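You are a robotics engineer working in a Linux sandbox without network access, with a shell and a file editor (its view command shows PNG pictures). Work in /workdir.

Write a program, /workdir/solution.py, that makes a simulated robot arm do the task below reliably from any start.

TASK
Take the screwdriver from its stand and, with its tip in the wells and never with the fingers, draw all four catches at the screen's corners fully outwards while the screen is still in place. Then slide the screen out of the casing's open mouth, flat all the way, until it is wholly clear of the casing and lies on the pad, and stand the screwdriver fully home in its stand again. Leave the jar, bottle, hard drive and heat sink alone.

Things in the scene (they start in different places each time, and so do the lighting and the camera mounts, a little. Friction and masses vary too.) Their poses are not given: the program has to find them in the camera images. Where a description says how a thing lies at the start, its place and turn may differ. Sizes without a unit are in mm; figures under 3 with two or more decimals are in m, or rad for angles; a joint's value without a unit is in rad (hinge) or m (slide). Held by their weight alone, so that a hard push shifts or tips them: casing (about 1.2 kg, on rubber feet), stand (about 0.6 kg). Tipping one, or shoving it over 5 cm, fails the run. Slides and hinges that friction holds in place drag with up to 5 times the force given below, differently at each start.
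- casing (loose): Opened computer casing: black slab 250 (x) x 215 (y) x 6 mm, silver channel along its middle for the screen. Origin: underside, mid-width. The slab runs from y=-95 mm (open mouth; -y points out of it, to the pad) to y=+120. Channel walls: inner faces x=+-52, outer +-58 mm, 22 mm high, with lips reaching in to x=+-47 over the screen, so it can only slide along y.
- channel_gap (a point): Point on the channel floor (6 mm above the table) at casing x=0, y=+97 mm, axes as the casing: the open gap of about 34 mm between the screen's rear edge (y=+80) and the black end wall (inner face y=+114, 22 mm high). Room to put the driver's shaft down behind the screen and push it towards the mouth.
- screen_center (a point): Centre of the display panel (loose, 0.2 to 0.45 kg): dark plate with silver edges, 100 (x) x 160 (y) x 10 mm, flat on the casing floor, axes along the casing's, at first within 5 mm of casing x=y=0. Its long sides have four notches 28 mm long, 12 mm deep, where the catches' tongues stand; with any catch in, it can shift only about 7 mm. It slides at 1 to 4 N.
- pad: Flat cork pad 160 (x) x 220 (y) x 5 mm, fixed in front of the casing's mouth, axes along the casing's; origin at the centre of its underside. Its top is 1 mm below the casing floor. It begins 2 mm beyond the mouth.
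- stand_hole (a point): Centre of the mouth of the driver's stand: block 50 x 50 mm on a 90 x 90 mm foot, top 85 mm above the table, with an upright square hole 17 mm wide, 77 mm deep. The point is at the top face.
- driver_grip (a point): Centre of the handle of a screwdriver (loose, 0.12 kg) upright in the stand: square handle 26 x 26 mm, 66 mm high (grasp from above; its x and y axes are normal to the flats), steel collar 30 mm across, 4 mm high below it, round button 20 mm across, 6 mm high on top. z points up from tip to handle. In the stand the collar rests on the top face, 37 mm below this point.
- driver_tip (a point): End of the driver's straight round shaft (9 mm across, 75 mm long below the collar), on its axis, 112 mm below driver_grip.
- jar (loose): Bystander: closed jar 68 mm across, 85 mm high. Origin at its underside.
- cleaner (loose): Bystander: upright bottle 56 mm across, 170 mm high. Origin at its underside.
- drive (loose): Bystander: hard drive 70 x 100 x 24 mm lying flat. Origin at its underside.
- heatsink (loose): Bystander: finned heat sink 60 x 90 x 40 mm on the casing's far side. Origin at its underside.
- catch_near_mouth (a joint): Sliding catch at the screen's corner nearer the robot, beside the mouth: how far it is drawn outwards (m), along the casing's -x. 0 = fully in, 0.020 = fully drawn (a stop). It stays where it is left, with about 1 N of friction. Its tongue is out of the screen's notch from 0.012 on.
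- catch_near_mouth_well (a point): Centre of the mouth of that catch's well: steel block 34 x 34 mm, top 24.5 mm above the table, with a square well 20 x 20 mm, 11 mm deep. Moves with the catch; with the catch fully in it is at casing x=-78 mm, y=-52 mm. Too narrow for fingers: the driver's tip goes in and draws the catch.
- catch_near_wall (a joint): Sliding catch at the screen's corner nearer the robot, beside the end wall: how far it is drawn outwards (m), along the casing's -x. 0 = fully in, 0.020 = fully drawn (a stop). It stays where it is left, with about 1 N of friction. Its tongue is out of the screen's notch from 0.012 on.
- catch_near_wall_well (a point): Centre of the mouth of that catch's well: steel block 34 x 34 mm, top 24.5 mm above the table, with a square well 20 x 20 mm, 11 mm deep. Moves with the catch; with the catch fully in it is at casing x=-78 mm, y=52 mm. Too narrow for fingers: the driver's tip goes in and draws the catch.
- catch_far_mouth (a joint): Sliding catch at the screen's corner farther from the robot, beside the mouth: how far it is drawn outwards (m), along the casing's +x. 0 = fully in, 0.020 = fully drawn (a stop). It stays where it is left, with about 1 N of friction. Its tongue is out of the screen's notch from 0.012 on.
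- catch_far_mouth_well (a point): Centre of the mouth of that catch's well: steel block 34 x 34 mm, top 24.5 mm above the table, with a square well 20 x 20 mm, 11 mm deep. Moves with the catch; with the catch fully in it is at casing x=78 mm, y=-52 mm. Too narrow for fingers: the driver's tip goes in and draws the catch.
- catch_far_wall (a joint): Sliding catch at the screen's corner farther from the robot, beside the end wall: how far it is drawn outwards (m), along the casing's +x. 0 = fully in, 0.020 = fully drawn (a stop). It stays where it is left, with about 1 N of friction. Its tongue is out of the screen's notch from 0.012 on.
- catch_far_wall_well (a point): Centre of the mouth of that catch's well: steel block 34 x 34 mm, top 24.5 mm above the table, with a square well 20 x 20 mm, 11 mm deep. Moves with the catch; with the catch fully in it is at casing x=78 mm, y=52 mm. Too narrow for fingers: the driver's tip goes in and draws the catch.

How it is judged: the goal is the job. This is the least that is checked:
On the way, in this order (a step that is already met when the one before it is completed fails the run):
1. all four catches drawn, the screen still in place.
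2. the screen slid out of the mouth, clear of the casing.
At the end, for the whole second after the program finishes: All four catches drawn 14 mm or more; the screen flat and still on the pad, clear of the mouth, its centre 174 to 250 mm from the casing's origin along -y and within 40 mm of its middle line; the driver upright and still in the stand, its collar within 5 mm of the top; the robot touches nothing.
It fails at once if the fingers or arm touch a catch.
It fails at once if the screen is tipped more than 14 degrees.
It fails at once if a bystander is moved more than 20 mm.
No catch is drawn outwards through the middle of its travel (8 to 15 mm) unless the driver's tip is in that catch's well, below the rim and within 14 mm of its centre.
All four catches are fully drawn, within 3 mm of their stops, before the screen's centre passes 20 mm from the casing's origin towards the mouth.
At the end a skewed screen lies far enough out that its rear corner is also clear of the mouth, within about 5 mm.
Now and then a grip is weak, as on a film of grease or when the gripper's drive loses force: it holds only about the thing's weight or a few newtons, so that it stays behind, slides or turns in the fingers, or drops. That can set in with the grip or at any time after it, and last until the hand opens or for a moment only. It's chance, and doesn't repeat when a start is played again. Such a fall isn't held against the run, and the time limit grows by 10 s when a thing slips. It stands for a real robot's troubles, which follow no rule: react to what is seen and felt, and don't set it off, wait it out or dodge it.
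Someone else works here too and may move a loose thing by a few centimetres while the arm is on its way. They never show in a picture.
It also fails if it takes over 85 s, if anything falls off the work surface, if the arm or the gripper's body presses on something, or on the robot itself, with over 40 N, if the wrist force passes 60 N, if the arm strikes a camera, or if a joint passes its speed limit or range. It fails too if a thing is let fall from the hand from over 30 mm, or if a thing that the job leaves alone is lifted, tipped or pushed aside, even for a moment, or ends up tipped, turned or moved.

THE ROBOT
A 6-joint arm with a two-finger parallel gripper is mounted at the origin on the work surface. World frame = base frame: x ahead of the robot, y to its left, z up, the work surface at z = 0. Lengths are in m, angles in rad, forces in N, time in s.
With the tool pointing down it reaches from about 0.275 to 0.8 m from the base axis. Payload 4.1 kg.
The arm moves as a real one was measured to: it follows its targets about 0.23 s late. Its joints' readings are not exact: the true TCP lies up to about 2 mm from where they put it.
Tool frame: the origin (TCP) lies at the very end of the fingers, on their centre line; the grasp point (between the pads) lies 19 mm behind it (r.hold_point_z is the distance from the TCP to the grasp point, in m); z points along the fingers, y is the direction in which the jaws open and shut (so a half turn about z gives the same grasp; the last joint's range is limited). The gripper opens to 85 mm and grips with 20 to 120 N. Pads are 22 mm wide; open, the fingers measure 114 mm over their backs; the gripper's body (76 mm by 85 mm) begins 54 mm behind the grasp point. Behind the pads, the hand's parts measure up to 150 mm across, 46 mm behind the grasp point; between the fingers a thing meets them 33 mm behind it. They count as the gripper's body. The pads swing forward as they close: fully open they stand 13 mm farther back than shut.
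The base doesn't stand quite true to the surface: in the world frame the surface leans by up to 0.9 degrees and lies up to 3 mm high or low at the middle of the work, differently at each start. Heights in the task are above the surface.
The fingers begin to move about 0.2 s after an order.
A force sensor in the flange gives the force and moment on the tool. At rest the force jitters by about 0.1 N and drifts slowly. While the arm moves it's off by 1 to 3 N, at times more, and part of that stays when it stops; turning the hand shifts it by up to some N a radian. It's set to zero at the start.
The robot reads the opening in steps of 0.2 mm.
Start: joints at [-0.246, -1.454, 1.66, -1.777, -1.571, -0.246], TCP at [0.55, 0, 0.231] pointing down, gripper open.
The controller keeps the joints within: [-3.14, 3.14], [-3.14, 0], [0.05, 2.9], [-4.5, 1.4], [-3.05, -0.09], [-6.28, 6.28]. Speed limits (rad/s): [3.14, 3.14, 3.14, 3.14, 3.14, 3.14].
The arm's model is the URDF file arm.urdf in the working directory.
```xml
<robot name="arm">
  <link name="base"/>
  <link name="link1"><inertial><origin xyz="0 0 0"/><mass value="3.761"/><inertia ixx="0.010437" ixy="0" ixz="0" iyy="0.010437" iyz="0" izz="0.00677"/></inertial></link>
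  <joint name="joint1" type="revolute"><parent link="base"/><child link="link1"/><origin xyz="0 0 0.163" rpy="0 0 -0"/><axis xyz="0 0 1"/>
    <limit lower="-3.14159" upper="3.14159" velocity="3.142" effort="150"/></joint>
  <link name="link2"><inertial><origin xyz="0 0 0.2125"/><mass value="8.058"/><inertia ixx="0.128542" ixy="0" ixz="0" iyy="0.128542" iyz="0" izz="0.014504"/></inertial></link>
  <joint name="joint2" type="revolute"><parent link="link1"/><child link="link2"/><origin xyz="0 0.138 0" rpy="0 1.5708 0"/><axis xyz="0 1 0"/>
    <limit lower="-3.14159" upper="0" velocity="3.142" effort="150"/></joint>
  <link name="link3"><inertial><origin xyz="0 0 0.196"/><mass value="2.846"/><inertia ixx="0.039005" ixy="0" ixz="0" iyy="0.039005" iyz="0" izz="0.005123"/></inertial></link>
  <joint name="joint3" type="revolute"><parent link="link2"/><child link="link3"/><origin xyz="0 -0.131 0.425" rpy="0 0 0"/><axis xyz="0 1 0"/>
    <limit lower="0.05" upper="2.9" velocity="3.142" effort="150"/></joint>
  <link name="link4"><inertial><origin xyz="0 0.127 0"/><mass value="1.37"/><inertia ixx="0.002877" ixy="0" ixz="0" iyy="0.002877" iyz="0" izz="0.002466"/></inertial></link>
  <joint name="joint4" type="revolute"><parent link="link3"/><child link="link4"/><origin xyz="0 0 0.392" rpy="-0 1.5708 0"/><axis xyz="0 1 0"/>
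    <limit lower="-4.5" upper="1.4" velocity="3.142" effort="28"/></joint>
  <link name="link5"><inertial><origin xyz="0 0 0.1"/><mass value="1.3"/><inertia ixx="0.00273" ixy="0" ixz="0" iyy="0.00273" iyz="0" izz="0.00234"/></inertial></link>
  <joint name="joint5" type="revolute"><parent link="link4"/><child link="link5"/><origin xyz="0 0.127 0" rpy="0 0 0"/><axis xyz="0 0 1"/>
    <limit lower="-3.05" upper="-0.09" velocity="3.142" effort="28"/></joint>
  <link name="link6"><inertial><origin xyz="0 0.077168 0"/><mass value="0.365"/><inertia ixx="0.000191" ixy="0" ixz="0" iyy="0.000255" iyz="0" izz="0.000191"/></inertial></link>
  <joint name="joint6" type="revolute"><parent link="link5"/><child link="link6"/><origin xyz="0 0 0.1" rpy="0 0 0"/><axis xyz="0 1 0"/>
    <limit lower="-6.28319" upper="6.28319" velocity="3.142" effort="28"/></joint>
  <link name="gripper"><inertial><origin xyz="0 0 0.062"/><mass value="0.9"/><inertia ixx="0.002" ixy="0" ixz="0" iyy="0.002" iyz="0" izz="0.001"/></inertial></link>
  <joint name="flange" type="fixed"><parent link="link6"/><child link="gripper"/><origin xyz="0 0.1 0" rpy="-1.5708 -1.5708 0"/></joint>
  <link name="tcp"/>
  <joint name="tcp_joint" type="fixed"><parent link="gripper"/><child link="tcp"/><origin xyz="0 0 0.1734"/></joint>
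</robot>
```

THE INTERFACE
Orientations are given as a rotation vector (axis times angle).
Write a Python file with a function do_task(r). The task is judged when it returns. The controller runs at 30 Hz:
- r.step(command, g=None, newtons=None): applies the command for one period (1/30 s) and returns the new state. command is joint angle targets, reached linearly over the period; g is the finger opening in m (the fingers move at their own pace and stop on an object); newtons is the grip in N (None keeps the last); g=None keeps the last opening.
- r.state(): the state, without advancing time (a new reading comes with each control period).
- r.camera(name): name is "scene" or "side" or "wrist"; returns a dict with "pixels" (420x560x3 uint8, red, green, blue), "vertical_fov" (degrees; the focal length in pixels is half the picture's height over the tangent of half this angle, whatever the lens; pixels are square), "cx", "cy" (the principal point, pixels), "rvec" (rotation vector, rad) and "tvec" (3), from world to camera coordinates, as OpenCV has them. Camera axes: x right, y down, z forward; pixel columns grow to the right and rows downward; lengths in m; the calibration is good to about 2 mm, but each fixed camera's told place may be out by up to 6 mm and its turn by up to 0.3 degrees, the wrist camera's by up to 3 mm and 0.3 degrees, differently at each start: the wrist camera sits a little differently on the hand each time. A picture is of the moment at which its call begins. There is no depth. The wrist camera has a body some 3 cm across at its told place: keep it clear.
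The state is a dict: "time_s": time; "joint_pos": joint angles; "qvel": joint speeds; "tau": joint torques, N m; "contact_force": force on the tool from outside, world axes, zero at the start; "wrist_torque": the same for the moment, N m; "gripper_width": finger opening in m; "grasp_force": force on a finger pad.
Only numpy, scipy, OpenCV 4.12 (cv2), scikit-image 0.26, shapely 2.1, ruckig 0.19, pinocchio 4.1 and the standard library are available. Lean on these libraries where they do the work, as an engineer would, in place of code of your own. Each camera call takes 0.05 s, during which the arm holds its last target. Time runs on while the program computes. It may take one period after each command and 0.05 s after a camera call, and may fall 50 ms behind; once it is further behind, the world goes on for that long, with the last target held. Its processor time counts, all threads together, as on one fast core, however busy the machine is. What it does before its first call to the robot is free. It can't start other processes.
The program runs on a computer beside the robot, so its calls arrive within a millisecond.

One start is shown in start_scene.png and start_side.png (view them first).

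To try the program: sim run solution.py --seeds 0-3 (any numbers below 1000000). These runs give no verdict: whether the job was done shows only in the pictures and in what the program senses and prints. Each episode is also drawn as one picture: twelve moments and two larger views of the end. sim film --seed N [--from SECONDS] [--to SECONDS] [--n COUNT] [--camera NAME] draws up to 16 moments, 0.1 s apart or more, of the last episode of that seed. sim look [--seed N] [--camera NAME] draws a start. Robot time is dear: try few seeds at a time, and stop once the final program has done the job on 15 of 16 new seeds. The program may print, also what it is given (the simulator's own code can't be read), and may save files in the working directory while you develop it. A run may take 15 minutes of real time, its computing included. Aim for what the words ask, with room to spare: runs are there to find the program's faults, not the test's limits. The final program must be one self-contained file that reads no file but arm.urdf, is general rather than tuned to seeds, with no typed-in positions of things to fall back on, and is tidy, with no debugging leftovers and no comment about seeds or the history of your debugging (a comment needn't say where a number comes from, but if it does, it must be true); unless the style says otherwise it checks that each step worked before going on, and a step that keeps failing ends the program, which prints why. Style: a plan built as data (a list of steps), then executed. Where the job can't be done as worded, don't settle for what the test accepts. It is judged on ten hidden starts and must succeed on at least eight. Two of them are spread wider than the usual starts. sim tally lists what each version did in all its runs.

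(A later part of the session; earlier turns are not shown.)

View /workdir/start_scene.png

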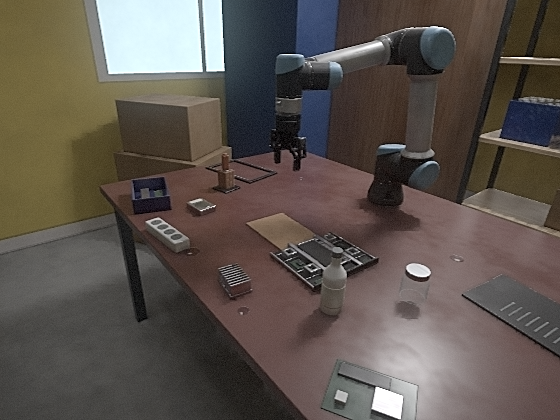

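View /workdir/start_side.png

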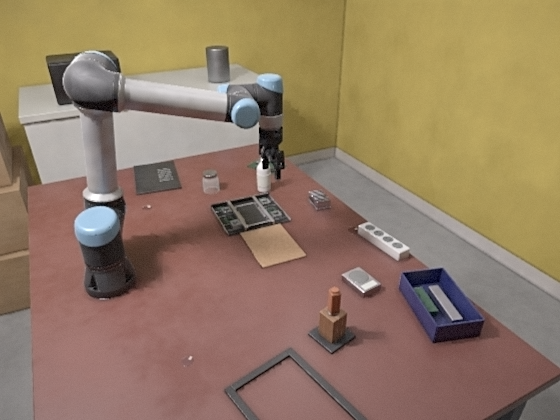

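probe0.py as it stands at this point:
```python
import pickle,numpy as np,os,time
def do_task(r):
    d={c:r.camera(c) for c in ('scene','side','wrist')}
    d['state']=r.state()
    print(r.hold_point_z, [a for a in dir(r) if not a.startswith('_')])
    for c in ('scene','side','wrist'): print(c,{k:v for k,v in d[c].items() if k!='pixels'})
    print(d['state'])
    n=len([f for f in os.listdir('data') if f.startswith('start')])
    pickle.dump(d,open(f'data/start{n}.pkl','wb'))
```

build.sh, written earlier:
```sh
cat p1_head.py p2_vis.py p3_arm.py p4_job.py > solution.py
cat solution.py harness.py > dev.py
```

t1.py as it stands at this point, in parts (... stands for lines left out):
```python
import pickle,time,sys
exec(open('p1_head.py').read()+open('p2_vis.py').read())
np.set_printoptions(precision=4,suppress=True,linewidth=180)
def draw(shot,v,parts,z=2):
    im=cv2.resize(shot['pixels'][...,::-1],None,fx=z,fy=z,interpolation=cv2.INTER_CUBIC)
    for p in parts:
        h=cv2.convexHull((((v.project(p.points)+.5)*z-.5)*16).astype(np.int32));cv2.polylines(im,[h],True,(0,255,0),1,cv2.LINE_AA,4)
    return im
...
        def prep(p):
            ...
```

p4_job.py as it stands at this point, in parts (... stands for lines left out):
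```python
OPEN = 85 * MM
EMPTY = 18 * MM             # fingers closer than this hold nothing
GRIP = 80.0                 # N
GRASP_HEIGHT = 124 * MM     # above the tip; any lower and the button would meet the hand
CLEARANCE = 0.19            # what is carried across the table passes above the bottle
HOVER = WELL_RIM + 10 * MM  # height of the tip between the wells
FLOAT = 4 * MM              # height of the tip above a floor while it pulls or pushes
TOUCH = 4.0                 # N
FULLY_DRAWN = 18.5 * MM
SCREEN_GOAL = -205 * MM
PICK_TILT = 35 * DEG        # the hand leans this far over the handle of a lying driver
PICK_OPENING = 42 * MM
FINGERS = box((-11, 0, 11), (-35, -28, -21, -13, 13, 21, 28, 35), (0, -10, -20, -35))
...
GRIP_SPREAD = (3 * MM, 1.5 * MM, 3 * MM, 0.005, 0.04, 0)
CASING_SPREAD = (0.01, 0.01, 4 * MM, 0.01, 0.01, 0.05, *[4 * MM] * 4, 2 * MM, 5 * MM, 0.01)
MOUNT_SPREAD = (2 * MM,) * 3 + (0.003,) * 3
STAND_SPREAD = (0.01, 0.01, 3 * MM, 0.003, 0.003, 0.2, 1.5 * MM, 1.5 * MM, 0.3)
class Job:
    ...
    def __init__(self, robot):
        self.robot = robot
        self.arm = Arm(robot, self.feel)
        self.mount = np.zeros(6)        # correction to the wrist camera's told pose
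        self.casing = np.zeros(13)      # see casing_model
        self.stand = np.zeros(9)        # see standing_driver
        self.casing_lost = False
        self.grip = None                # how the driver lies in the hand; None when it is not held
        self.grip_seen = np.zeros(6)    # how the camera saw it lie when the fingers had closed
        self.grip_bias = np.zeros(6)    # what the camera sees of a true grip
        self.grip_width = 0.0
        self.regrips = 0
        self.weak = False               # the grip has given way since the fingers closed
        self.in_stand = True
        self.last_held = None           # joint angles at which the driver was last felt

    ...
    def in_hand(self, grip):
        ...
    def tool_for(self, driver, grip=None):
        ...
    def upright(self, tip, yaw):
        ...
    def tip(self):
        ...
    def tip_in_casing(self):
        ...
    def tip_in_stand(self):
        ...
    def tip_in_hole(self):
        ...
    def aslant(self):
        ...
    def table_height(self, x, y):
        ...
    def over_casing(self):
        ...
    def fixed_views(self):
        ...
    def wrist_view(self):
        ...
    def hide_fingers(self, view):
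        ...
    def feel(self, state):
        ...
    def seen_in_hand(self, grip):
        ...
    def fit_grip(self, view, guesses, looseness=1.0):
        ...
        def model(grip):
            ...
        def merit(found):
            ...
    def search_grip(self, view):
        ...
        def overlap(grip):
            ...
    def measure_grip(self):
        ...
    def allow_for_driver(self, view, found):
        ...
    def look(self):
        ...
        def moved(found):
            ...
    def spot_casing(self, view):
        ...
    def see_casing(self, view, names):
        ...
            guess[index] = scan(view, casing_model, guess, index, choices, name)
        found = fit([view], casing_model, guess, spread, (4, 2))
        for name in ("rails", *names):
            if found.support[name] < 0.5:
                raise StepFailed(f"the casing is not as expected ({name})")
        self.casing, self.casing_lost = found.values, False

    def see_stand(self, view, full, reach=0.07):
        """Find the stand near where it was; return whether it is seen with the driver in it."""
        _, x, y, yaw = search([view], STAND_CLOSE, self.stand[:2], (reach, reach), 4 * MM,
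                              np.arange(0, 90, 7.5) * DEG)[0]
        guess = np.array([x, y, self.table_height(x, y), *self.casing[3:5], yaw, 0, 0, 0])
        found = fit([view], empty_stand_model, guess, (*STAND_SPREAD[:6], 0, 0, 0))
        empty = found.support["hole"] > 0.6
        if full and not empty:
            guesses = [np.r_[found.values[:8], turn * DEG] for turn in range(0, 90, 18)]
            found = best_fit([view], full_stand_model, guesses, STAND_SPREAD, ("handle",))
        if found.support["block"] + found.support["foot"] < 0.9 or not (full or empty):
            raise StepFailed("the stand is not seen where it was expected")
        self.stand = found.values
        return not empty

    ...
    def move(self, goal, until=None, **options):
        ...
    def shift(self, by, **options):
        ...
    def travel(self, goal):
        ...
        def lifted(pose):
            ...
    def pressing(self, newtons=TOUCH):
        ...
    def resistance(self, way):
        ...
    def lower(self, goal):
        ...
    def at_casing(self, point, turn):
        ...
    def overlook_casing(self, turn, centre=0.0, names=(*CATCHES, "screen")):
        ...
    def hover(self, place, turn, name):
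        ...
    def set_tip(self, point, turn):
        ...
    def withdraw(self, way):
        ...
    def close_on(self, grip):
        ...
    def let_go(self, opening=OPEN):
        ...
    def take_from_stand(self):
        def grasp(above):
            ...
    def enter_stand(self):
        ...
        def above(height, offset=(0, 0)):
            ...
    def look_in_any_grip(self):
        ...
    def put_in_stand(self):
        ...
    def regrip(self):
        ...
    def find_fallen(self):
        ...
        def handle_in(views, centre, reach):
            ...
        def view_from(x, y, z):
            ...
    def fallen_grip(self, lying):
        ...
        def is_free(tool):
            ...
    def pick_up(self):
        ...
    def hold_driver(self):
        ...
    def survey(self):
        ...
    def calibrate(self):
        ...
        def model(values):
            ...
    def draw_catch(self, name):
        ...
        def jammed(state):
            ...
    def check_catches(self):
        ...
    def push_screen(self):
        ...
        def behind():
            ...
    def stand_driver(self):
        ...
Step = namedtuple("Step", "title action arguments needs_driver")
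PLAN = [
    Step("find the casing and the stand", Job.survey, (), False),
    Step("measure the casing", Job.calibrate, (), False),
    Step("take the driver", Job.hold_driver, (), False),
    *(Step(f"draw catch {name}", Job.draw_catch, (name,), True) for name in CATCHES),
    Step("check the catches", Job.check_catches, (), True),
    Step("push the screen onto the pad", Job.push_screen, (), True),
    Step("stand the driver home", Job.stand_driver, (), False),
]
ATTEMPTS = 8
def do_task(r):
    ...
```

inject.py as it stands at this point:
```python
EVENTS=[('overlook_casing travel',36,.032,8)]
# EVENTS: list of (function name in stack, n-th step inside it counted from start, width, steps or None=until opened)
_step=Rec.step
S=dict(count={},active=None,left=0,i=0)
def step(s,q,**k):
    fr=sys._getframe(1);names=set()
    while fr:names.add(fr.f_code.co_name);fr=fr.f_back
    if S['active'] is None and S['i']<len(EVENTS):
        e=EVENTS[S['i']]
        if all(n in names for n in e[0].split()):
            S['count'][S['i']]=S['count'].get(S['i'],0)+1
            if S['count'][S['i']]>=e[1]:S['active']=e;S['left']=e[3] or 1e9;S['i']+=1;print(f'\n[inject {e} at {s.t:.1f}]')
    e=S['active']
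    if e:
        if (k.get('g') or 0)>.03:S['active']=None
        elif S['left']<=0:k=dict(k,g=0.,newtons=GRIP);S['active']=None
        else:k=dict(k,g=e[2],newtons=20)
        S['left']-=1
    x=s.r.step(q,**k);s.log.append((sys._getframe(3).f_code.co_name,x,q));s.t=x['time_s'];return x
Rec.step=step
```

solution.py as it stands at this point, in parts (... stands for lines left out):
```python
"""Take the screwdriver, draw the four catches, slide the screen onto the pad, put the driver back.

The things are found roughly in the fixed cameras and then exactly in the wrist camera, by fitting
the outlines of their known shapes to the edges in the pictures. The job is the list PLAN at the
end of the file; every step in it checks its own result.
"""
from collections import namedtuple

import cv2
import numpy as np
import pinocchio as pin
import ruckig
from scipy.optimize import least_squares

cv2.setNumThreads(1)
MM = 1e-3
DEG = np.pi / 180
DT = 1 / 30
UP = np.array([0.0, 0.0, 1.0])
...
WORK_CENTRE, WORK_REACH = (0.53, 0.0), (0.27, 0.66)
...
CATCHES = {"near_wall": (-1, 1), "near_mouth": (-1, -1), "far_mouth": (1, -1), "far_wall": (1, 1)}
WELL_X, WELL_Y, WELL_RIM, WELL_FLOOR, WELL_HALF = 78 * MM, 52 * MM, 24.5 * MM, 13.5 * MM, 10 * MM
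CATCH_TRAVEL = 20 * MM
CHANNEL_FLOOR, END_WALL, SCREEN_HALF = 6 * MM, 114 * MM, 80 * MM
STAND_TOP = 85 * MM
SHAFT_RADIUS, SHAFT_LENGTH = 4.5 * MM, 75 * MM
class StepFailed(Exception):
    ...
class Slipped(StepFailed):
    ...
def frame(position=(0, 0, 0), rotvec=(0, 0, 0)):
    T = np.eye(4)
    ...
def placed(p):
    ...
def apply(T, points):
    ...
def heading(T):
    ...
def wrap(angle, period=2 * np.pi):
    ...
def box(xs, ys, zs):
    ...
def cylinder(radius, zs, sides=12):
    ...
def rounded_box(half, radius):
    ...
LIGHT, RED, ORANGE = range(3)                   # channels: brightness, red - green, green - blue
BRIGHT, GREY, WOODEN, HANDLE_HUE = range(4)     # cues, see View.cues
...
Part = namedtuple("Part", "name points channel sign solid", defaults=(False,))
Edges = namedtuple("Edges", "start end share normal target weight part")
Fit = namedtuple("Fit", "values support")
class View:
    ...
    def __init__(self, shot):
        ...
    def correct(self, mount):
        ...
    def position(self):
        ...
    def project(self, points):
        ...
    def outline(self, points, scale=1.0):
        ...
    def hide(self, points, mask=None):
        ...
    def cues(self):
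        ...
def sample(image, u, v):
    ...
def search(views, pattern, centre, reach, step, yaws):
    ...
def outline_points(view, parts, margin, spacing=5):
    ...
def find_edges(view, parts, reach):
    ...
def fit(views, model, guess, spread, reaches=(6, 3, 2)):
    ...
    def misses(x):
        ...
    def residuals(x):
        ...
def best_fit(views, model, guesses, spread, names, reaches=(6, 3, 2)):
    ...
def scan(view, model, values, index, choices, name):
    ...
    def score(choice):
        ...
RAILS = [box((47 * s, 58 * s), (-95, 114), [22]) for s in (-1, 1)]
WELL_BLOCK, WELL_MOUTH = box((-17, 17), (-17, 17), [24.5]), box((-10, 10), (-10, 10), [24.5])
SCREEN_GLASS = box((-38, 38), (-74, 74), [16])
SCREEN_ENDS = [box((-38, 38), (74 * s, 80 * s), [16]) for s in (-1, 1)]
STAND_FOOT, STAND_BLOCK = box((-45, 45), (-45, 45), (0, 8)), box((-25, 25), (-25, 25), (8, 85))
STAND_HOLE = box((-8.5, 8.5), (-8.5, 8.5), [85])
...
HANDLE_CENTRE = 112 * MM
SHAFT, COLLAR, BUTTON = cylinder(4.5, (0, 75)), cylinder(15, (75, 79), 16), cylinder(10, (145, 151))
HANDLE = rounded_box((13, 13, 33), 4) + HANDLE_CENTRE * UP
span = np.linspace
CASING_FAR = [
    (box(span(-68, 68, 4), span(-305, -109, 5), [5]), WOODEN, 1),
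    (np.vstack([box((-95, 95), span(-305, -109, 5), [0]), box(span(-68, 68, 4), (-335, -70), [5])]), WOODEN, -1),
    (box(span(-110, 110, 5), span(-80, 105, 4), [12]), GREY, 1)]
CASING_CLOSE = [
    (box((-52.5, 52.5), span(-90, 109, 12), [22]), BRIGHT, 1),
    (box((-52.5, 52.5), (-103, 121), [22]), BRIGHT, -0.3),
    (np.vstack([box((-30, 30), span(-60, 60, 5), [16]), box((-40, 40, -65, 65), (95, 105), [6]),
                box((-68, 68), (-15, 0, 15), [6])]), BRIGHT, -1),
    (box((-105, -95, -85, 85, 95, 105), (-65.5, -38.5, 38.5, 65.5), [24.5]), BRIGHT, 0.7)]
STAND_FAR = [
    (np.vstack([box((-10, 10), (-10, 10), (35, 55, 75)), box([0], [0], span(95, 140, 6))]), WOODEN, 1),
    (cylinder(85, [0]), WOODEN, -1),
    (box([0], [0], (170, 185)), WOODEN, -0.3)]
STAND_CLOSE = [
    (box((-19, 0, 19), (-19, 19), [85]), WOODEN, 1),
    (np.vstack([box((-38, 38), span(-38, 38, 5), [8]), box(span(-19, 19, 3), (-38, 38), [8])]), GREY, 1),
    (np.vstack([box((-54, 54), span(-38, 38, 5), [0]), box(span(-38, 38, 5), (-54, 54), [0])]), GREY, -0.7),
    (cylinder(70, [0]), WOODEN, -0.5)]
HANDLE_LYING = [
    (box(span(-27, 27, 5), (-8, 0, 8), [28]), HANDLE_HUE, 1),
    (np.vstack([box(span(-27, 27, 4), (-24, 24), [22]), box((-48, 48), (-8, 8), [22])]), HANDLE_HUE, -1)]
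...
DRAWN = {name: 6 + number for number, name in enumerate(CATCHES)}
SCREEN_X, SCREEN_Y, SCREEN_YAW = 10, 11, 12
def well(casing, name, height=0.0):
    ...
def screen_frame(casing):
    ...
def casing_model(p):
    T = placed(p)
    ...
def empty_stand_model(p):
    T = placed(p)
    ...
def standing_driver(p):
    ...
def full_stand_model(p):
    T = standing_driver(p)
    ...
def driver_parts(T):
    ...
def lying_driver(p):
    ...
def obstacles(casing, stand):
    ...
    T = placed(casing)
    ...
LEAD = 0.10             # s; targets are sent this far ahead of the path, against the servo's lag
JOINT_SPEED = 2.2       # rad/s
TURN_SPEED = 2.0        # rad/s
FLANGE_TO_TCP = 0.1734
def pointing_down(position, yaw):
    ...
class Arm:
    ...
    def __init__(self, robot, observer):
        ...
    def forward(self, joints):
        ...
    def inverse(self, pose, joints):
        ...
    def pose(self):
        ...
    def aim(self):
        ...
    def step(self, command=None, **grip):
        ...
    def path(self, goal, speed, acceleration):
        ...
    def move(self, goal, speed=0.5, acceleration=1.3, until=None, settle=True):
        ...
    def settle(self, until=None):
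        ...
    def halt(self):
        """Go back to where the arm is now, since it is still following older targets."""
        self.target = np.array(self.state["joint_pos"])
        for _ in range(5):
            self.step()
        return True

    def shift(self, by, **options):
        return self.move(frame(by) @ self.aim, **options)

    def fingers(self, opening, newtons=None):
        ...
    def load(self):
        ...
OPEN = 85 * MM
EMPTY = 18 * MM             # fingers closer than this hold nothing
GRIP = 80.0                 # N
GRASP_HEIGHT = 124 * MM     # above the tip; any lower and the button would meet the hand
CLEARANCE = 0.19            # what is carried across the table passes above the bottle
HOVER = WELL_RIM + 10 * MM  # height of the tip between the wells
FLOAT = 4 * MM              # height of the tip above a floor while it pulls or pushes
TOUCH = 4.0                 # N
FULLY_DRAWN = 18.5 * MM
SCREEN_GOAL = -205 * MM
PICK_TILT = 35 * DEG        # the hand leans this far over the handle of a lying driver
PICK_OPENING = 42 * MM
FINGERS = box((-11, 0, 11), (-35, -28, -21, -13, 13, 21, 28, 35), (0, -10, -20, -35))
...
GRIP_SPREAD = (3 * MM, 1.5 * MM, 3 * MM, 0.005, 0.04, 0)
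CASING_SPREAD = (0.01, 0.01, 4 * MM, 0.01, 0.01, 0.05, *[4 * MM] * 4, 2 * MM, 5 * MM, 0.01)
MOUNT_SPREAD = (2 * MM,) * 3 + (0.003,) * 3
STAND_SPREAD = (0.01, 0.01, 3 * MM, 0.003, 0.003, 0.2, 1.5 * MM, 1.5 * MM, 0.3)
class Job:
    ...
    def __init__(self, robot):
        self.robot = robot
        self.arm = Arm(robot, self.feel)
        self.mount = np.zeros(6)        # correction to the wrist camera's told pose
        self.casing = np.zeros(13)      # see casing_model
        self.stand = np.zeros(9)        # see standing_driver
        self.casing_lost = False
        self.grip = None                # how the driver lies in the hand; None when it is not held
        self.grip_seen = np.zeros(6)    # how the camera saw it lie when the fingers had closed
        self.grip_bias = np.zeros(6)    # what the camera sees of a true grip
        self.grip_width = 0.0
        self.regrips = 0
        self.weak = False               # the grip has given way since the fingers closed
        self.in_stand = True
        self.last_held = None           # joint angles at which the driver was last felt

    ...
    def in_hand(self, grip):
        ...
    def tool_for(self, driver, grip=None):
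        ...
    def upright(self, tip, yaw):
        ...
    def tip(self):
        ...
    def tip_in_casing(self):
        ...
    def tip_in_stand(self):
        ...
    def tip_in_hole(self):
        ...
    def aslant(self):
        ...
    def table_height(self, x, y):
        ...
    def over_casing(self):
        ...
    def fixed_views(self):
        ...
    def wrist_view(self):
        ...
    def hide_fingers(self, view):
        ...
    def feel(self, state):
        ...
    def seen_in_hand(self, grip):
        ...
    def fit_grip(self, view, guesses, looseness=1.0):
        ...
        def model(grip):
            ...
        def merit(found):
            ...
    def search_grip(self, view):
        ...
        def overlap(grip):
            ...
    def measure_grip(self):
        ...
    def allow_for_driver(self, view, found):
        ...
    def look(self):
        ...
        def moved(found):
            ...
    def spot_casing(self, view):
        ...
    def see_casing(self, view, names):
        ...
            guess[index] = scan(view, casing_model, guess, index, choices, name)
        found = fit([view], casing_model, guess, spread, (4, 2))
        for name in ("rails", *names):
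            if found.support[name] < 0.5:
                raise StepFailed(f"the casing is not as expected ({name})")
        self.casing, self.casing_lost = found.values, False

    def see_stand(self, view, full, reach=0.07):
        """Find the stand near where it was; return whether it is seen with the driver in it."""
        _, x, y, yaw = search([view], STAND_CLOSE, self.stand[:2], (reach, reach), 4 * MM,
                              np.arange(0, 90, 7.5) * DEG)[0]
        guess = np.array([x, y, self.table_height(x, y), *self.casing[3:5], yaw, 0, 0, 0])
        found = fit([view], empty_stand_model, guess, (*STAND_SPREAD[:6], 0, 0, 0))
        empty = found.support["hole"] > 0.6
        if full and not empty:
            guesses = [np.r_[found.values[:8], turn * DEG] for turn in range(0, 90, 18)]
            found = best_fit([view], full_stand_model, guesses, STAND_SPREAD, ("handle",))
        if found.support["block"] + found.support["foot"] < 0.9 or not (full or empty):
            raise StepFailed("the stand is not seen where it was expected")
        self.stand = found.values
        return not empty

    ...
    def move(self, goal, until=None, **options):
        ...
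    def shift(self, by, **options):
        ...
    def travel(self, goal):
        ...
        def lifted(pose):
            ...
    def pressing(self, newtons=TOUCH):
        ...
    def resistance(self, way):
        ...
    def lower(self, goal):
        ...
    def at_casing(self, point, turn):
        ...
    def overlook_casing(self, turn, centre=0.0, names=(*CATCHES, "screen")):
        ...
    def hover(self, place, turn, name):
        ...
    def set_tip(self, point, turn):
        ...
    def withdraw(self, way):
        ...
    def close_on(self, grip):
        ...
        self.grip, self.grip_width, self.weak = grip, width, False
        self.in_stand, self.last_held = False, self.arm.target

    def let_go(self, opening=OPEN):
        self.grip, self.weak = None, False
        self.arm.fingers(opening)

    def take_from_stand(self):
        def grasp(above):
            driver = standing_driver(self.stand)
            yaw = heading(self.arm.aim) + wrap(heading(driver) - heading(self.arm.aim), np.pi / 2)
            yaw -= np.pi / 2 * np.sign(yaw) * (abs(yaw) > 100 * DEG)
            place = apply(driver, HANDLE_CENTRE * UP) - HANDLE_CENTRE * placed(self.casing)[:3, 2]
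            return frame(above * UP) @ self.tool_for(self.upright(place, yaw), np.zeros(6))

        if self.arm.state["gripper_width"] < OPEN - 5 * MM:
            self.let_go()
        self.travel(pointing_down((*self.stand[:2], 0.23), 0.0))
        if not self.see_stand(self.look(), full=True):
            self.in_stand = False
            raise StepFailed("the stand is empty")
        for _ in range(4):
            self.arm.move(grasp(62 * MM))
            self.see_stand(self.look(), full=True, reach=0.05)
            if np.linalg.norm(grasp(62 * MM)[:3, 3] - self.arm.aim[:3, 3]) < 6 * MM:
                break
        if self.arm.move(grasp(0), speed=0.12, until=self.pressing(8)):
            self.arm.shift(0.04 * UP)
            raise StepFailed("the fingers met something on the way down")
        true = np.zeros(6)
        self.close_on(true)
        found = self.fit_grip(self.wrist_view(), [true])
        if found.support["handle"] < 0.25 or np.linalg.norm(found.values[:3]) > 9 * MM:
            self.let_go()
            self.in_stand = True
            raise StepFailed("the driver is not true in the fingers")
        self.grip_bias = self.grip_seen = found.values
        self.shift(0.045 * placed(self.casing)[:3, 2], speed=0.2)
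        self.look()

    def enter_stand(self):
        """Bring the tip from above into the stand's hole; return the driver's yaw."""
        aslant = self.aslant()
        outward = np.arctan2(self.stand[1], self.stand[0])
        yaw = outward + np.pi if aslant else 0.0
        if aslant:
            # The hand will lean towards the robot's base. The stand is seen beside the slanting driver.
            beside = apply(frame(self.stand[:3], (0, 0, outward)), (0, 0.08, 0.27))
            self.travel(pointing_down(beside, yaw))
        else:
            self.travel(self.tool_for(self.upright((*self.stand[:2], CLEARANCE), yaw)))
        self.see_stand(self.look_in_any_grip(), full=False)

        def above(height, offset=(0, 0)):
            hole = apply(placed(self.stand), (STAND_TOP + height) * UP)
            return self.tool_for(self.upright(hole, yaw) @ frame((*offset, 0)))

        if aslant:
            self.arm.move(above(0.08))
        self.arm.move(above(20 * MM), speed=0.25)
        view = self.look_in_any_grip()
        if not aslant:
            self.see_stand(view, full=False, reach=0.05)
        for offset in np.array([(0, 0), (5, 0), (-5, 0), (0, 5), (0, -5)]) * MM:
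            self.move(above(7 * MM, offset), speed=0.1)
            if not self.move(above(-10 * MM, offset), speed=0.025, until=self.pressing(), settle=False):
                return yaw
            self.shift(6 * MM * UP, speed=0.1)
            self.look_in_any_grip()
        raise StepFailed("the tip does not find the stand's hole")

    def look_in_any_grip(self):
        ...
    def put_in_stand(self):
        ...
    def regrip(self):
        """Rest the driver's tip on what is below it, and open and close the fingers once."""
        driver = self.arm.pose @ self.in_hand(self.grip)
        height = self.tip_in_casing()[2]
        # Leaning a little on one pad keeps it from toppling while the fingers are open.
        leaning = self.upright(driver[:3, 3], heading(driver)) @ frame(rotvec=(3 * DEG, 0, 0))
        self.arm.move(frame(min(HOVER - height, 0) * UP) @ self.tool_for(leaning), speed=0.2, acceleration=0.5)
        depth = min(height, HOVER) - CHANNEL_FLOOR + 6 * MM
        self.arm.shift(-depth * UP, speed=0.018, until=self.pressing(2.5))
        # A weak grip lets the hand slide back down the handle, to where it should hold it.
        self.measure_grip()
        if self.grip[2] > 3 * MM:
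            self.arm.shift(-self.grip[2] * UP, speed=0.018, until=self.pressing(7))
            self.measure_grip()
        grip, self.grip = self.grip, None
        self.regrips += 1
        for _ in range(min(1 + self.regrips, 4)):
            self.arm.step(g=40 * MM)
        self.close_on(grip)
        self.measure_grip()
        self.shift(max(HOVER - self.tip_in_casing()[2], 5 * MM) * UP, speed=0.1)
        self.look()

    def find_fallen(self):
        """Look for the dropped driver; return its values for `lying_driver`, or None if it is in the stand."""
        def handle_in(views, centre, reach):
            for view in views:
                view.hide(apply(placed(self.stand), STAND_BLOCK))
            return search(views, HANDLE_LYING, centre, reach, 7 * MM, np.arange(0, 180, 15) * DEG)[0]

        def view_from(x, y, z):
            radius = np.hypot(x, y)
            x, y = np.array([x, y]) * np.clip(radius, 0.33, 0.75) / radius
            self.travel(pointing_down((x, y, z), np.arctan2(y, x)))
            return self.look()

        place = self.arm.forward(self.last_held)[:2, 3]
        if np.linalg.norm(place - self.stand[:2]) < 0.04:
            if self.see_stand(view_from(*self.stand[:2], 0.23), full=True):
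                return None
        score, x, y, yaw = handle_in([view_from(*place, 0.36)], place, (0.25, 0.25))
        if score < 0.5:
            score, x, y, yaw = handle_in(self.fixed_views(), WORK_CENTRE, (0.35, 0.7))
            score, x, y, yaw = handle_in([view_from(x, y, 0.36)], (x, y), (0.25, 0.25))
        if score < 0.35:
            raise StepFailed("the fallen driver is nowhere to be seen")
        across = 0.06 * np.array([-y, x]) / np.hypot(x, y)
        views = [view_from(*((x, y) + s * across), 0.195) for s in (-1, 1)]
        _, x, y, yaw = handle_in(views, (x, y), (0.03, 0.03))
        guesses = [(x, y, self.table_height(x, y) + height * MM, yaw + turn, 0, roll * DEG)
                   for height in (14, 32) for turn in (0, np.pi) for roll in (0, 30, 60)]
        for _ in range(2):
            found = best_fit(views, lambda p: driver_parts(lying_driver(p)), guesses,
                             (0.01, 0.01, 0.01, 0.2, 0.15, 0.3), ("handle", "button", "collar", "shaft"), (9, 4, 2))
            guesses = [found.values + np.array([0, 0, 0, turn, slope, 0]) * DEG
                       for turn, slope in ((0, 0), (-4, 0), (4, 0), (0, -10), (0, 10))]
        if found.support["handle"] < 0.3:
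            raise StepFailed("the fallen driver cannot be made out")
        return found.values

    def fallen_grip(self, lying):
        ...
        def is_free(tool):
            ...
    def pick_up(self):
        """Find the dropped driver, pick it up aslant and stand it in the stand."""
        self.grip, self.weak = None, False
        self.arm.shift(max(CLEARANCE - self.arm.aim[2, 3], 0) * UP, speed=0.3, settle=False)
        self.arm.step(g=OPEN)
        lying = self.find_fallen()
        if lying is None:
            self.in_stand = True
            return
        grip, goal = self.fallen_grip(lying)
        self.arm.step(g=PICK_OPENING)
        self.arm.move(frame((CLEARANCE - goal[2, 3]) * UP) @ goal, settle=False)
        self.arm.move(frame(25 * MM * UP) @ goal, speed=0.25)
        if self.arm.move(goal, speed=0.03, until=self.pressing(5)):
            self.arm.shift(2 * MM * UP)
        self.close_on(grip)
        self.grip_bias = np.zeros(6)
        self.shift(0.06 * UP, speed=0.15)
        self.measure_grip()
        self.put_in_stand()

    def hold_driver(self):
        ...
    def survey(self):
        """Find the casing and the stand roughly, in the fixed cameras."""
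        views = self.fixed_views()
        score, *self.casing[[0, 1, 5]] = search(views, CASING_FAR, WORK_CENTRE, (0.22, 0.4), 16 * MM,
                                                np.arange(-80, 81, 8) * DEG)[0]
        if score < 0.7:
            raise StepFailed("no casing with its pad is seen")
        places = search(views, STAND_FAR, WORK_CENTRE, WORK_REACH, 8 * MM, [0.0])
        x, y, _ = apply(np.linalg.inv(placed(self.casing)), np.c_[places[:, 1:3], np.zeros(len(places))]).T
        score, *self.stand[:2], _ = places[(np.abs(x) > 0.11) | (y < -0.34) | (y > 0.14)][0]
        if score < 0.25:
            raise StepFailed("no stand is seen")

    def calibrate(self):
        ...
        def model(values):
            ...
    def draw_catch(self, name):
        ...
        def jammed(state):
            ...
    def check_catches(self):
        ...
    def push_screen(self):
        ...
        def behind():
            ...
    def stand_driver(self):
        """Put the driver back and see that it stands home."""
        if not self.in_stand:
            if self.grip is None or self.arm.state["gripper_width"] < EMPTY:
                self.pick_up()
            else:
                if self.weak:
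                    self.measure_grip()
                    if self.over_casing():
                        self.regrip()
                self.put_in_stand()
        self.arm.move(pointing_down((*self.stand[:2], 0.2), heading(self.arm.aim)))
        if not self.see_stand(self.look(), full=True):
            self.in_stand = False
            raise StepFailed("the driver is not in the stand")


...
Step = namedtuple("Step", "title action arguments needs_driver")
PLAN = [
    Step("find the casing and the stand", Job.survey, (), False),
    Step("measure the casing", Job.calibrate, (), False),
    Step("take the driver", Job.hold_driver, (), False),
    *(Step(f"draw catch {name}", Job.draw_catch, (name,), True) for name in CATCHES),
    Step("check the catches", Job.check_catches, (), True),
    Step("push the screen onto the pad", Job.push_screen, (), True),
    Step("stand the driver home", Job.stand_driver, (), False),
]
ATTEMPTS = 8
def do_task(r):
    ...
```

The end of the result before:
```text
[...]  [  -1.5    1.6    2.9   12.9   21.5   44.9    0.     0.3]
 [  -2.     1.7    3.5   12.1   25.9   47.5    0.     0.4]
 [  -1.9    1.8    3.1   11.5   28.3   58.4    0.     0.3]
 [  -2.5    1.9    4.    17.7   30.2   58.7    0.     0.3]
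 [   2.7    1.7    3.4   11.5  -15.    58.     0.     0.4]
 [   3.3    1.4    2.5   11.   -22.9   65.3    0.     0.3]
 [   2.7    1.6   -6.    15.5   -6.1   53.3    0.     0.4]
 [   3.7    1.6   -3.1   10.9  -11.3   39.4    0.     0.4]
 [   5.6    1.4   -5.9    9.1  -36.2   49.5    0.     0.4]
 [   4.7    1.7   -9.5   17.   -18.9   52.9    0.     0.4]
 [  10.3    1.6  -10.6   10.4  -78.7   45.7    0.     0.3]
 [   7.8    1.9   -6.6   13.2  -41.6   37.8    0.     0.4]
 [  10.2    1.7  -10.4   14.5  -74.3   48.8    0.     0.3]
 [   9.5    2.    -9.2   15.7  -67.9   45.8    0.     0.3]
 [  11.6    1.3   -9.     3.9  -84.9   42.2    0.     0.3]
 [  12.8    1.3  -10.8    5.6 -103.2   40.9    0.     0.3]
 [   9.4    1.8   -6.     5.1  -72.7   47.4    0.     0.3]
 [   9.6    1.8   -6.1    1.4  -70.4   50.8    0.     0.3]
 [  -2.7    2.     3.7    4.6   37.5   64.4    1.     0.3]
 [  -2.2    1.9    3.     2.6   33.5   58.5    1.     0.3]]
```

```bash
cd /workdir; python - <<'E'
s=open('p4_job.py').read()
def rep(a,b):
    global s
    assert s.count(a)==1,(s.count(a),a)
    s=s.replace(a,b)
rep("        self.grip_bias = np.zeros(6)\n        self.shift(0.06","        self.grip_bias = np.r_[self.grip_bias[:3], 0, 0, 0]\n        self.shift(0.06")
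rep('''        depth = min(height, HOVER) - CHANNEL_FLOOR + 6 * MM
        self.arm.shift(-depth * UP, speed=0.018, until=self.pressing(2.5))
        # A weak grip lets the hand slide back down the handle, to where it should hold it.
        self.measure_grip()
''','''        for _ in range(5):
            before = self.grip[2]
            touched = self.arm.shift(-7 * MM * UP, speed=0.018, until=self.pressing(2.5))
            self.measure_grip()
            if touched or self.grip[2] < before - 3 * MM:
                break
        # A weak grip lets the hand slide back down the handle, to where it should hold it.
''')
rep('''        yaw = outward + np.pi if aslant else 0.0
''','''        yaw = outward + np.pi if aslant else heading(self.arm.aim)
''')
rep('''        else:
            self.travel(self.tool_for(self.upright((*self.stand[:2], CLEARANCE), yaw)))
''','''        elif np.hypot(*self.tip_in_stand()[:2]) > 0.02:
            self.travel(self.tool_for(self.upright((*self.stand[:2], CLEARANCE), yaw)))
''')
rep('''        self.travel(pointing_down((*self.stand[:2], 0.23), 0.0))
        if not self.see_stand(self.look(), full=True):
            self.in_stand = False
            raise StepFailed("the stand is empty")
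''','''        self.confirm_in_stand(0.0)
''')
rep('''        self.arm.move(pointing_down((*self.stand[:2], 0.2), heading(self.arm.aim)))
        if not self.see_stand(self.look(), full=True):
            self.in_stand = False
            raise StepFailed("the driver is not in the stand")
''','''        self.confirm_in_stand(heading(self.arm.aim))
''')
rep('''    def take_from_stand(self):
''','''    def confirm_in_stand(self, yaw):
        """With the hand empty, see the driver standing home; from other sides too if the light is bad."""
        for turn in (yaw, np.pi / 2, -np.pi / 2):
            self.travel(pointing_down((*self.stand[:2], 0.22), turn))
            try:
                self.in_stand = self.see_stand(self.look(), full=True)
                break
            except StepFailed:
                continue
        else:
            self.spot_stand(self.fixed_views())
            raise StepFailed("the stand is not seen where it was expected")
        if not self.in_stand:
            raise StepFailed("the stand is empty")

    def take_from_stand(self):
''')
rep('''        places = search(views, STAND_FAR, WORK_CENTRE, WORK_REACH, 8 * MM, [0.0])
        x, y, _ = apply(np.linalg.inv(placed(self.casing)), np.c_[places[:, 1:3], np.zeros(len(places))]).T
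        score, *self.stand[:2], _ = places[(np.abs(x) > 0.11) | (y < -0.34) | (y > 0.14)][0]
        if score < 0.25:
            raise StepFailed("no stand is seen")
''','''        self.spot_stand(views)
''')
rep('''    def see_stand(self''','''    def spot_stand(self, views):
        """Find the stand roughly in the fixed cameras, anywhere but on the casing and the pad."""
        places = search(views, STAND_FAR, WORK_CENTRE, WORK_REACH, 8 * MM, [0.0])
        x, y, _ = apply(np.linalg.inv(placed(self.casing)), np.c_[places[:, 1:3], np.zeros(len(places))]).T
        score, *self.stand[:2], _ = places[(np.abs(x) > 0.11) | (y < -0.34) | (y > 0.14)][0]
        if score < 0.2:
            raise StepFailed("no stand is seen")

    def see_stand(self''')
rep('''("handle",))
        if found''','''("handle",))
            if found.support["handle"] < 0.2:
                raise StepFailed("the driver is not seen standing home")
        if found''')
rep('''        if np.linalg.norm(place - self.stand[:2]) < 0.04:
            if self.see_stand(view_from(*self.stand[:2], 0.23), full=True):
                return None
''','''        if np.linalg.norm(place - self.stand[:2]) < 0.06:
            with suppress(StepFailed):
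                self.confirm_in_stand(heading(self.arm.aim))
                return None
''')
rep('''        if lying is None:
            self.in_stand = True
            return''','''        if lying is None:
            return''')
rep('''            try:
                self.in_stand = self.see_stand(self.look(), full=True)
                break
            except StepFailed:
                continue
''','''            with suppress(StepFailed):
                self.in_stand = self.see_stand(self.look(), full=True)
                break
''')
open('p4_job.py','w').write(s)
s=open('p1_head.py').read()
s=s.replace("import namedtuple\n","import namedtuple\nfrom contextlib import suppress\n");open('p1_head.py','w').write(s)
E
sh build.sh
cat > probe0.py <<'E'
import pickle,os
def do_task(r):
    d={c:r.camera(c) for c in ('scene','side')}
    n=len([f for f in os.listdir('data') if f.startswith('start')])
    pickle.dump(d,open(f'data/start{n}_{os.getpid()}.pkl','wb'))
E
sim run probe0.py --seeds 20-43 | tail -1
cat > t6.py <<'E'
import pickle,glob
exec(open('solution.py').read())
np.set_printoptions(precision=3,suppress=True,linewidth=200)
T=[]
for f in sorted(glob.glob('data/start*_*.pkl')):
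    d=pickle.load(open(f,'rb'));V=[View(d[c]) for c in('scene','side')]
    C=search(V,CASING_FAR,WORK_CENTRE,(.22,.4),.016,np.arange(-80,81,8)*DEG);c=C[0]
    S=search(V,STAND_FAR,WORK_CENTRE,WORK_REACH,.008,[0]);P=placed([c[1],c[2],0,0,0,c[3]])
    x,y,_=apply(np.linalg.inv(P),np.c_[S[:,1:3],np.zeros(len(S))]).T;S=S[(np.abs(x) > 0.11) | (y < -0.34) | (y > 0.14)]
    print(c,[r[0] for r in C if np.hypot(*(r[1:3]-c[1:3]))>.07][0].round(2),S[0,:3],[r[:3] for r in S if np.hypot(*(r[1:3]-S[0,1:3]))>.1][0])
    im=d['scene']['pixels'][...,::-1].copy()
    for pts in [apply(P,r) for r in RAILS]+[STAND_BLOCK+[*S[0,1:3],0]]:cv2.polylines(im,[V[0].outline(pts)],True,(0,255,0))
    T.append(im[120:380,120:540])
cv2.imwrite('m0.png',np.vstack([np.hstack(T[i:i+4]) for i in range(0,24,4)]))
E
python t6.py
```

View /workdir/m0.png

```text
24 run
[ 1.652  0.594  0.128 -0.279] 1.24 [0.699 0.506 0.44 ] [0.338 0.418 0.376]
[ 1.654  0.53   0.08  -0.14 ] 1.28 [0.736 0.45  0.424] [0.3   0.642 0.016]
[1.474 0.514 0.064 0.14 ] 1.06 [ 0.839  0.53  -0.344] [ 0.384  0.482 -0.432]
[1.612 0.514 0.016 0.   ] 1.16 [0.67  0.474 0.288] [ 0.315  0.642 -0.016]
[ 1.553  0.546  0.208 -0.14 ] 1.13 [ 0.887  0.426 -0.352] [ 0.385  0.49  -0.232]
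[1.544 0.562 0.08  0.14 ] 1.16 [ 0.648  0.45  -0.408] [ 0.467  0.498 -0.32 ]
[ 1.452  0.61   0.064 -0.14 ] 1.09 [0.731 0.49  0.456] [0.297 0.73  0.048]
[1.538 0.626 0.048 0.279] 1.16 [ 0.876  0.426 -0.376] [ 0.428  0.634 -0.312]
[1.63  0.546 0.176 0.   ] 1.18 [0.774 0.474 0.512] [0.307 0.386 0.464]
[1.447 0.546 0.176 0.14 ] 1.11 [ 0.716  0.53  -0.456] [0.335 0.666 0.128]
[1.554 0.53  0.    0.14 ] 1.14 [0.751 0.466 0.504] [0.342 0.378 0.456]
[ 1.642  0.61   0.016 -0.14 ] 1.13 [ 0.627  0.49  -0.504] [ 0.391  0.538 -0.416]
[ 1.645  0.578  0.096 -0.279] 1.18 [ 0.598  0.53  -0.464] [ 0.334  0.594 -0.384]
[1.544 0.514 0.208 0.279] 1.2 [0.586 0.466 0.496] [0.405 0.674 0.192]
[1.462 0.626 0.    0.14 ] 1.1 [ 0.516  0.538 -0.44 ] [ 0.323  0.586 -0.352]
[ 1.493  0.53  -0.048  0.279] 1.18 [ 0.504  0.498 -0.528] [ 0.386  0.546 -0.44 ]
[1.582 0.514 0.096 0.   ] 1.16 [ 0.869  0.506 -0.36 ] [ 0.379  0.45  -0.448]
[ 1.713  0.53   0.048 -0.279] 1.22 [0.721 0.578 0.4  ] [0.339 0.658 0.464]
[ 1.699  0.546  0.176 -0.279] 1.18 [ 0.826  0.602 -0.344] [ 0.337  0.562 -0.44 ]
[1.64  0.578 0.064 0.14 ] 1.27 [0.721 0.498 0.464] [0.333 0.698 0.016]
[1.662 0.498 0.032 0.   ] 1.25 [ 0.711  0.41  -0.368] [0.342 0.634 0.008]
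[1.512 0.594 0.192 0.14 ] 1.1 [0.738 0.474 0.416] [0.28  0.714 0.168]
[ 1.628  0.61   0.    -0.14 ] 1.16 [0.758 0.434 0.464] [0.264 0.346 0.408]
[ 1.499  0.546 -0.016 -0.14 ] 1.08 [ 0.695  0.49  -0.416] [ 0.278  0.434 -0.504]
```

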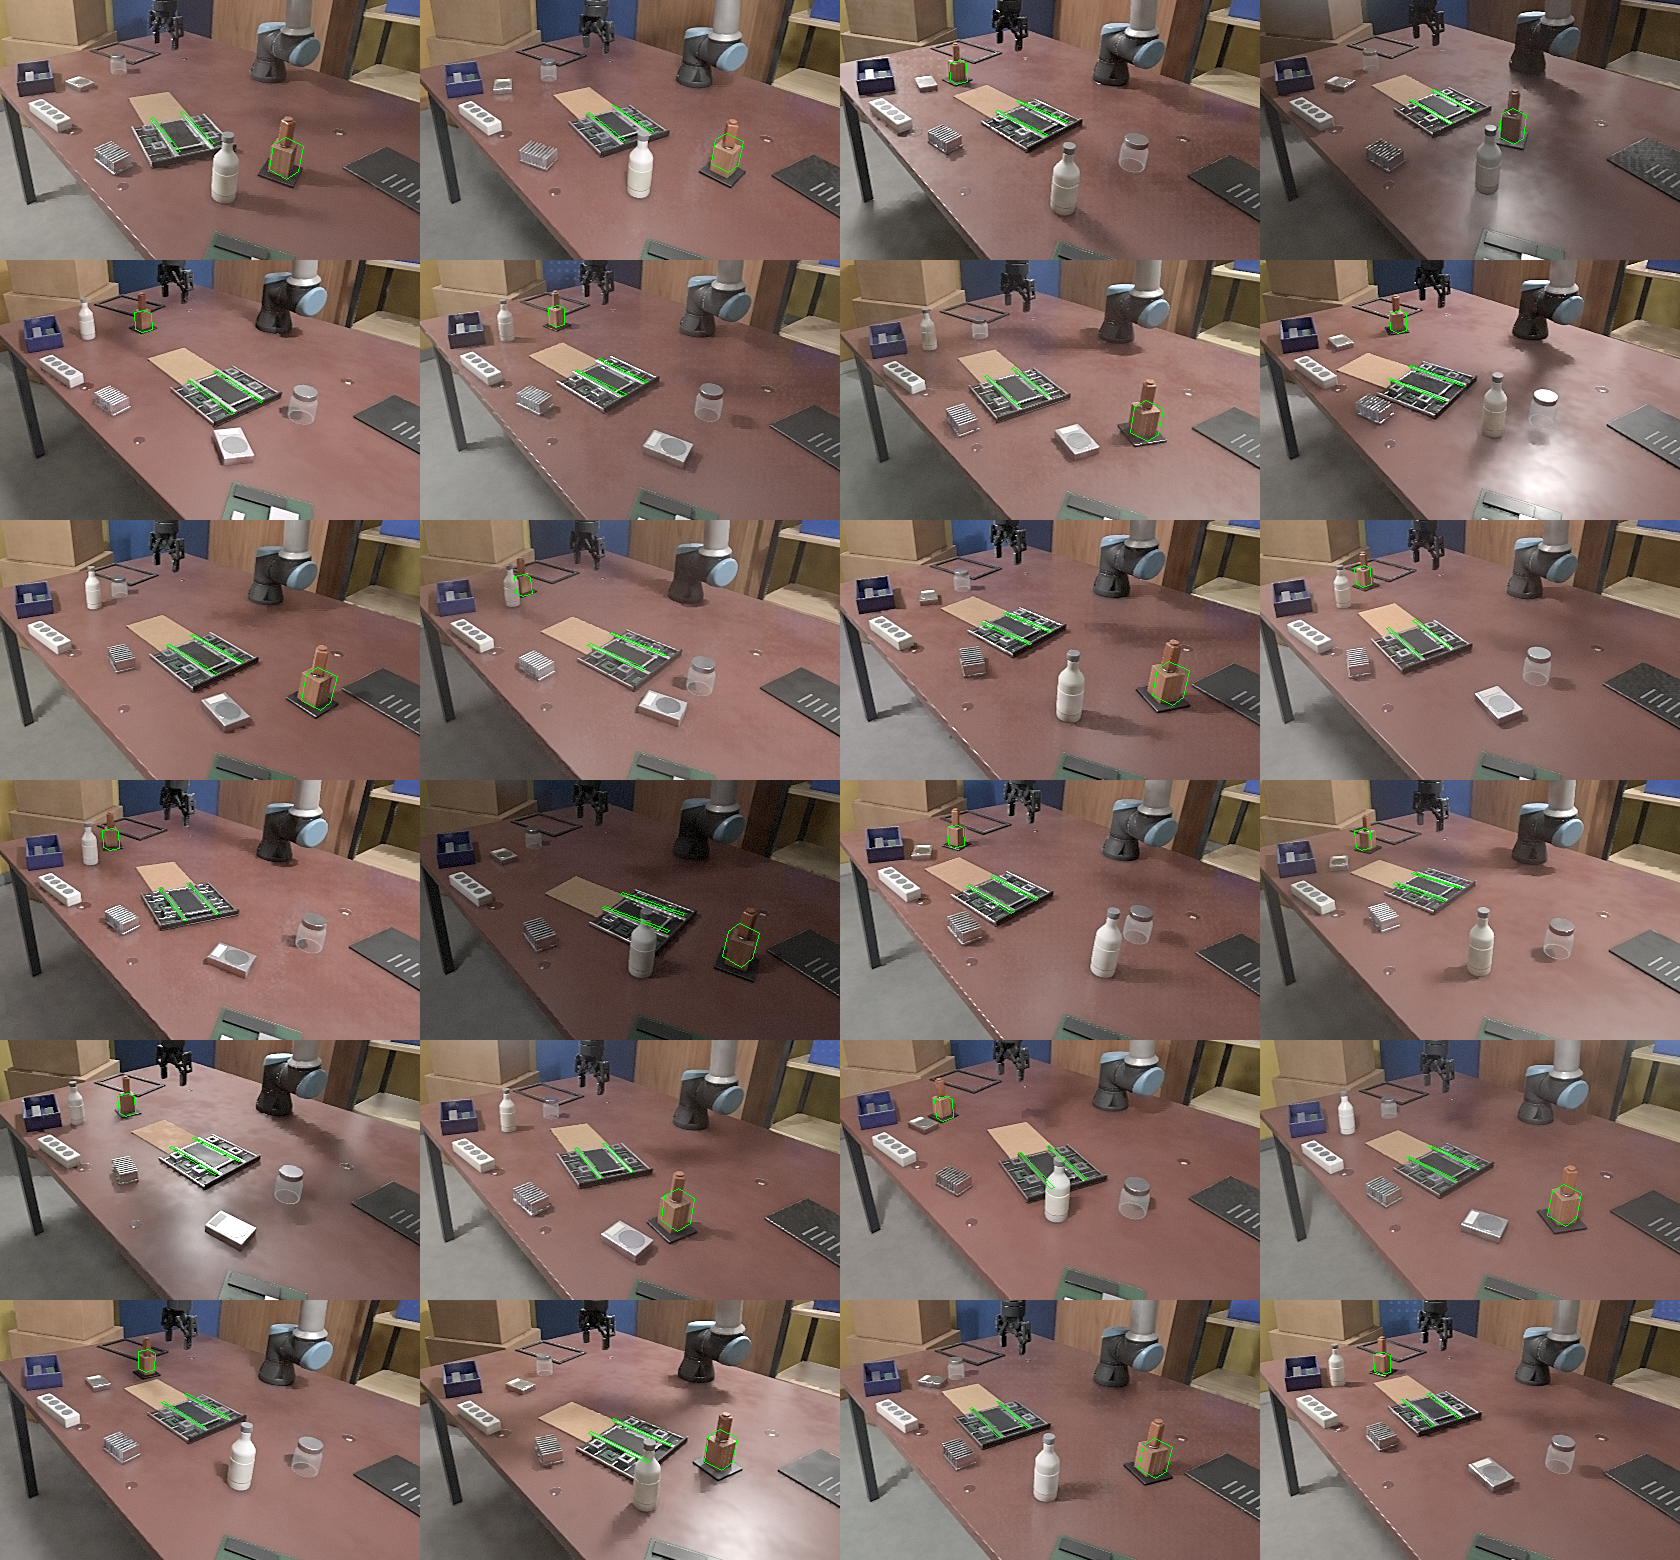

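```bash
cd /workdir; python - <<'E'
s=open('p4_job.py').read()
def rep(a,b):
    global s
    assert s.count(a)==1,(s.count(a),a)
    s=s.replace(a,b)
rep('''        score, *self.stand[:2], _ = places[(np.abs(x) > 0.11) | (y < -0.34) | (y > 0.14)][0]
''','''        possible = (np.abs(x) > 0.11) | (y < -0.34) | (y > 0.14)
        for place in self.no_stand_at:
            possible &= np.linalg.norm(places[:, 1:3] - place, axis=1) > 0.05
        score, *self.stand[:2], _ = places[possible][0]
''')
rep('''            self.spot_stand(self.fixed_views())
''','''            if self.last_held is None:
                self.no_stand_at.append(self.stand[:2].copy())
            self.spot_stand(self.fixed_views())
''')
rep("        self.casing_lost = False\n        self.grip =","        self.no_stand_at = []           # places that the fixed cameras suggested in vain\n        self.casing_lost = False\n        self.grip =")
rep("reach=0.07","reach=0.09")
open('p4_job.py','w').write(s)
E
sh build.sh
(echo "EVENTS=[('hover',62,.0262,None),('push_screen',150,.02602,None)]"; cat inject_base.py) > inject.py; sim run dev.py --seeds 3
(echo "EVENTS=[('overlook_casing travel',36,.032,8)]"; cat inject_base.py) > inject.py; sim run dev.py --seeds 4-5
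```

```text
seed 3: ran (72.96 s, 1.86 s of it while the program computed)
  peaks (forces smoothed over 0.04 s; joint_speed as a share of its limit): {'wrist_N': 13.67, 'joint_speed': 0.69}
  printed:
    
    [inject ('hover', 62, 0.0262, None) at 10.5]
    11.2 s, draw catch near_wall: the grip gave way
    20.1 s, draw catch near_wall: the fingers closed to 0 mm, not on the handle
      touch -2.3  touch -1.9  touch -0.5  touch -1.071.5 s, check the catches: the arm cannot reach [0.567 0.168 0.244]
    71.5 s, check the catches: the arm cannot reach [0.567 0.168 0.244]
    71.5 s, check the catches: the arm cannot reach [0.567 0.168 0.244]
    71.5 s, check the catches: the arm cannot reach [0.567 0.168 0.244]
    71.5 s, check the catches: the arm cannot reach [0.567 0.168 0.244]
    71.5 s, check the catches: the arm cannot reach [0.567 0.168 0.244]
    71.5 s, check the catches: the arm cannot reach [0.567 0.168 0.244]
    71.5 s, check the catches: the arm cannot reach [0.567 0.168 0.244]
    Stopped: could not check the catches in 8 attempts.
    data/run37.pkl
seed 3 drawn, picture: /workdir/pics/film_38_3.png
1 run
seed 4: ran (25.34 s, 1.24 s of it while the program computed)
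  peaks (forces smoothed over 0.04 s; joint_speed as a share of its limit): {'wrist_N': 6.58, 'joint_speed': 0.69}
  printed:
    
    [inject ('overlook_casing travel', 36, 0.032, 8) at 9.1]
    10.3 s, draw catch near_wall: the grip gave way
    19.0 s, draw catch near_wall: the grip gave way
    24.0 s, draw catch near_wall: the arm cannot reach [0.587 0.145 0.225]
    24.0 s, draw catch near_wall: the arm cannot reach [0.587 0.145 0.225]
    24.0 s, draw catch near_wall: the arm cannot reach [0.587 0.145 0.225]
    24.0 s, draw catch near_wall: the arm cannot reach [0.587 0.145 0.225]
    24.0 s, draw catch near_wall: the arm cannot reach [0.587 0.145 0.225]
    24.0 s, draw catch near_wall: the arm cannot reach [0.587 0.145 0.225]
    Stopped: could not draw catch near_wall in 8 attempts.
    data/run38.pkl
seed 5: ran (73.27 s, 1.57 s of it while the program computed)
  peaks (forces smoothed over 0.04 s; joint_speed as a share of its limit): {'wrist_N': 12.17, 'joint_speed': 0.68}
  printed:
    9.0 s, take the driver: the driver is not true in the fingers
    13.5 s, take the driver: the driver is not true in the fingers
    
    [inject ('overlook_casing travel', 36, 0.032, 8) at 19.2]
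    20.9 s, draw catch near_wall: the grip gave way
      touch -1.1  touch 0.3  touch -0.9  touch -0.571.8 s, check the catches: the arm cannot reach [0.559 0.241 0.224]
    71.8 s, check the catches: the arm cannot reach [0.559 0.241 0.224]
    71.8 s, check the catches: the arm cannot reach [0.559 0.241 0.224]
    71.8 s, check the catches: the arm cannot reach [0.559 0.241 0.224]
    71.8 s, check the catches: the arm cannot reach [0.559 0.241 0.224]
    71.8 s, check the catches: the arm cannot reach [0.559 0.241 0.224]
    71.8 s, check the catches: the arm cannot reach [0.559 0.241 0.224]
    71.8 s, check the catches: the arm cannot reach [0.559 0.241 0.224]
    Stopped: could not check the catches in 8 attempts.
    data/run39.pkl
seed 4 drawn, picture: /workdir/pics/film_40_4.png
seed 5 drawn, picture: /workdir/pics/film_40_5.png
2 run
```

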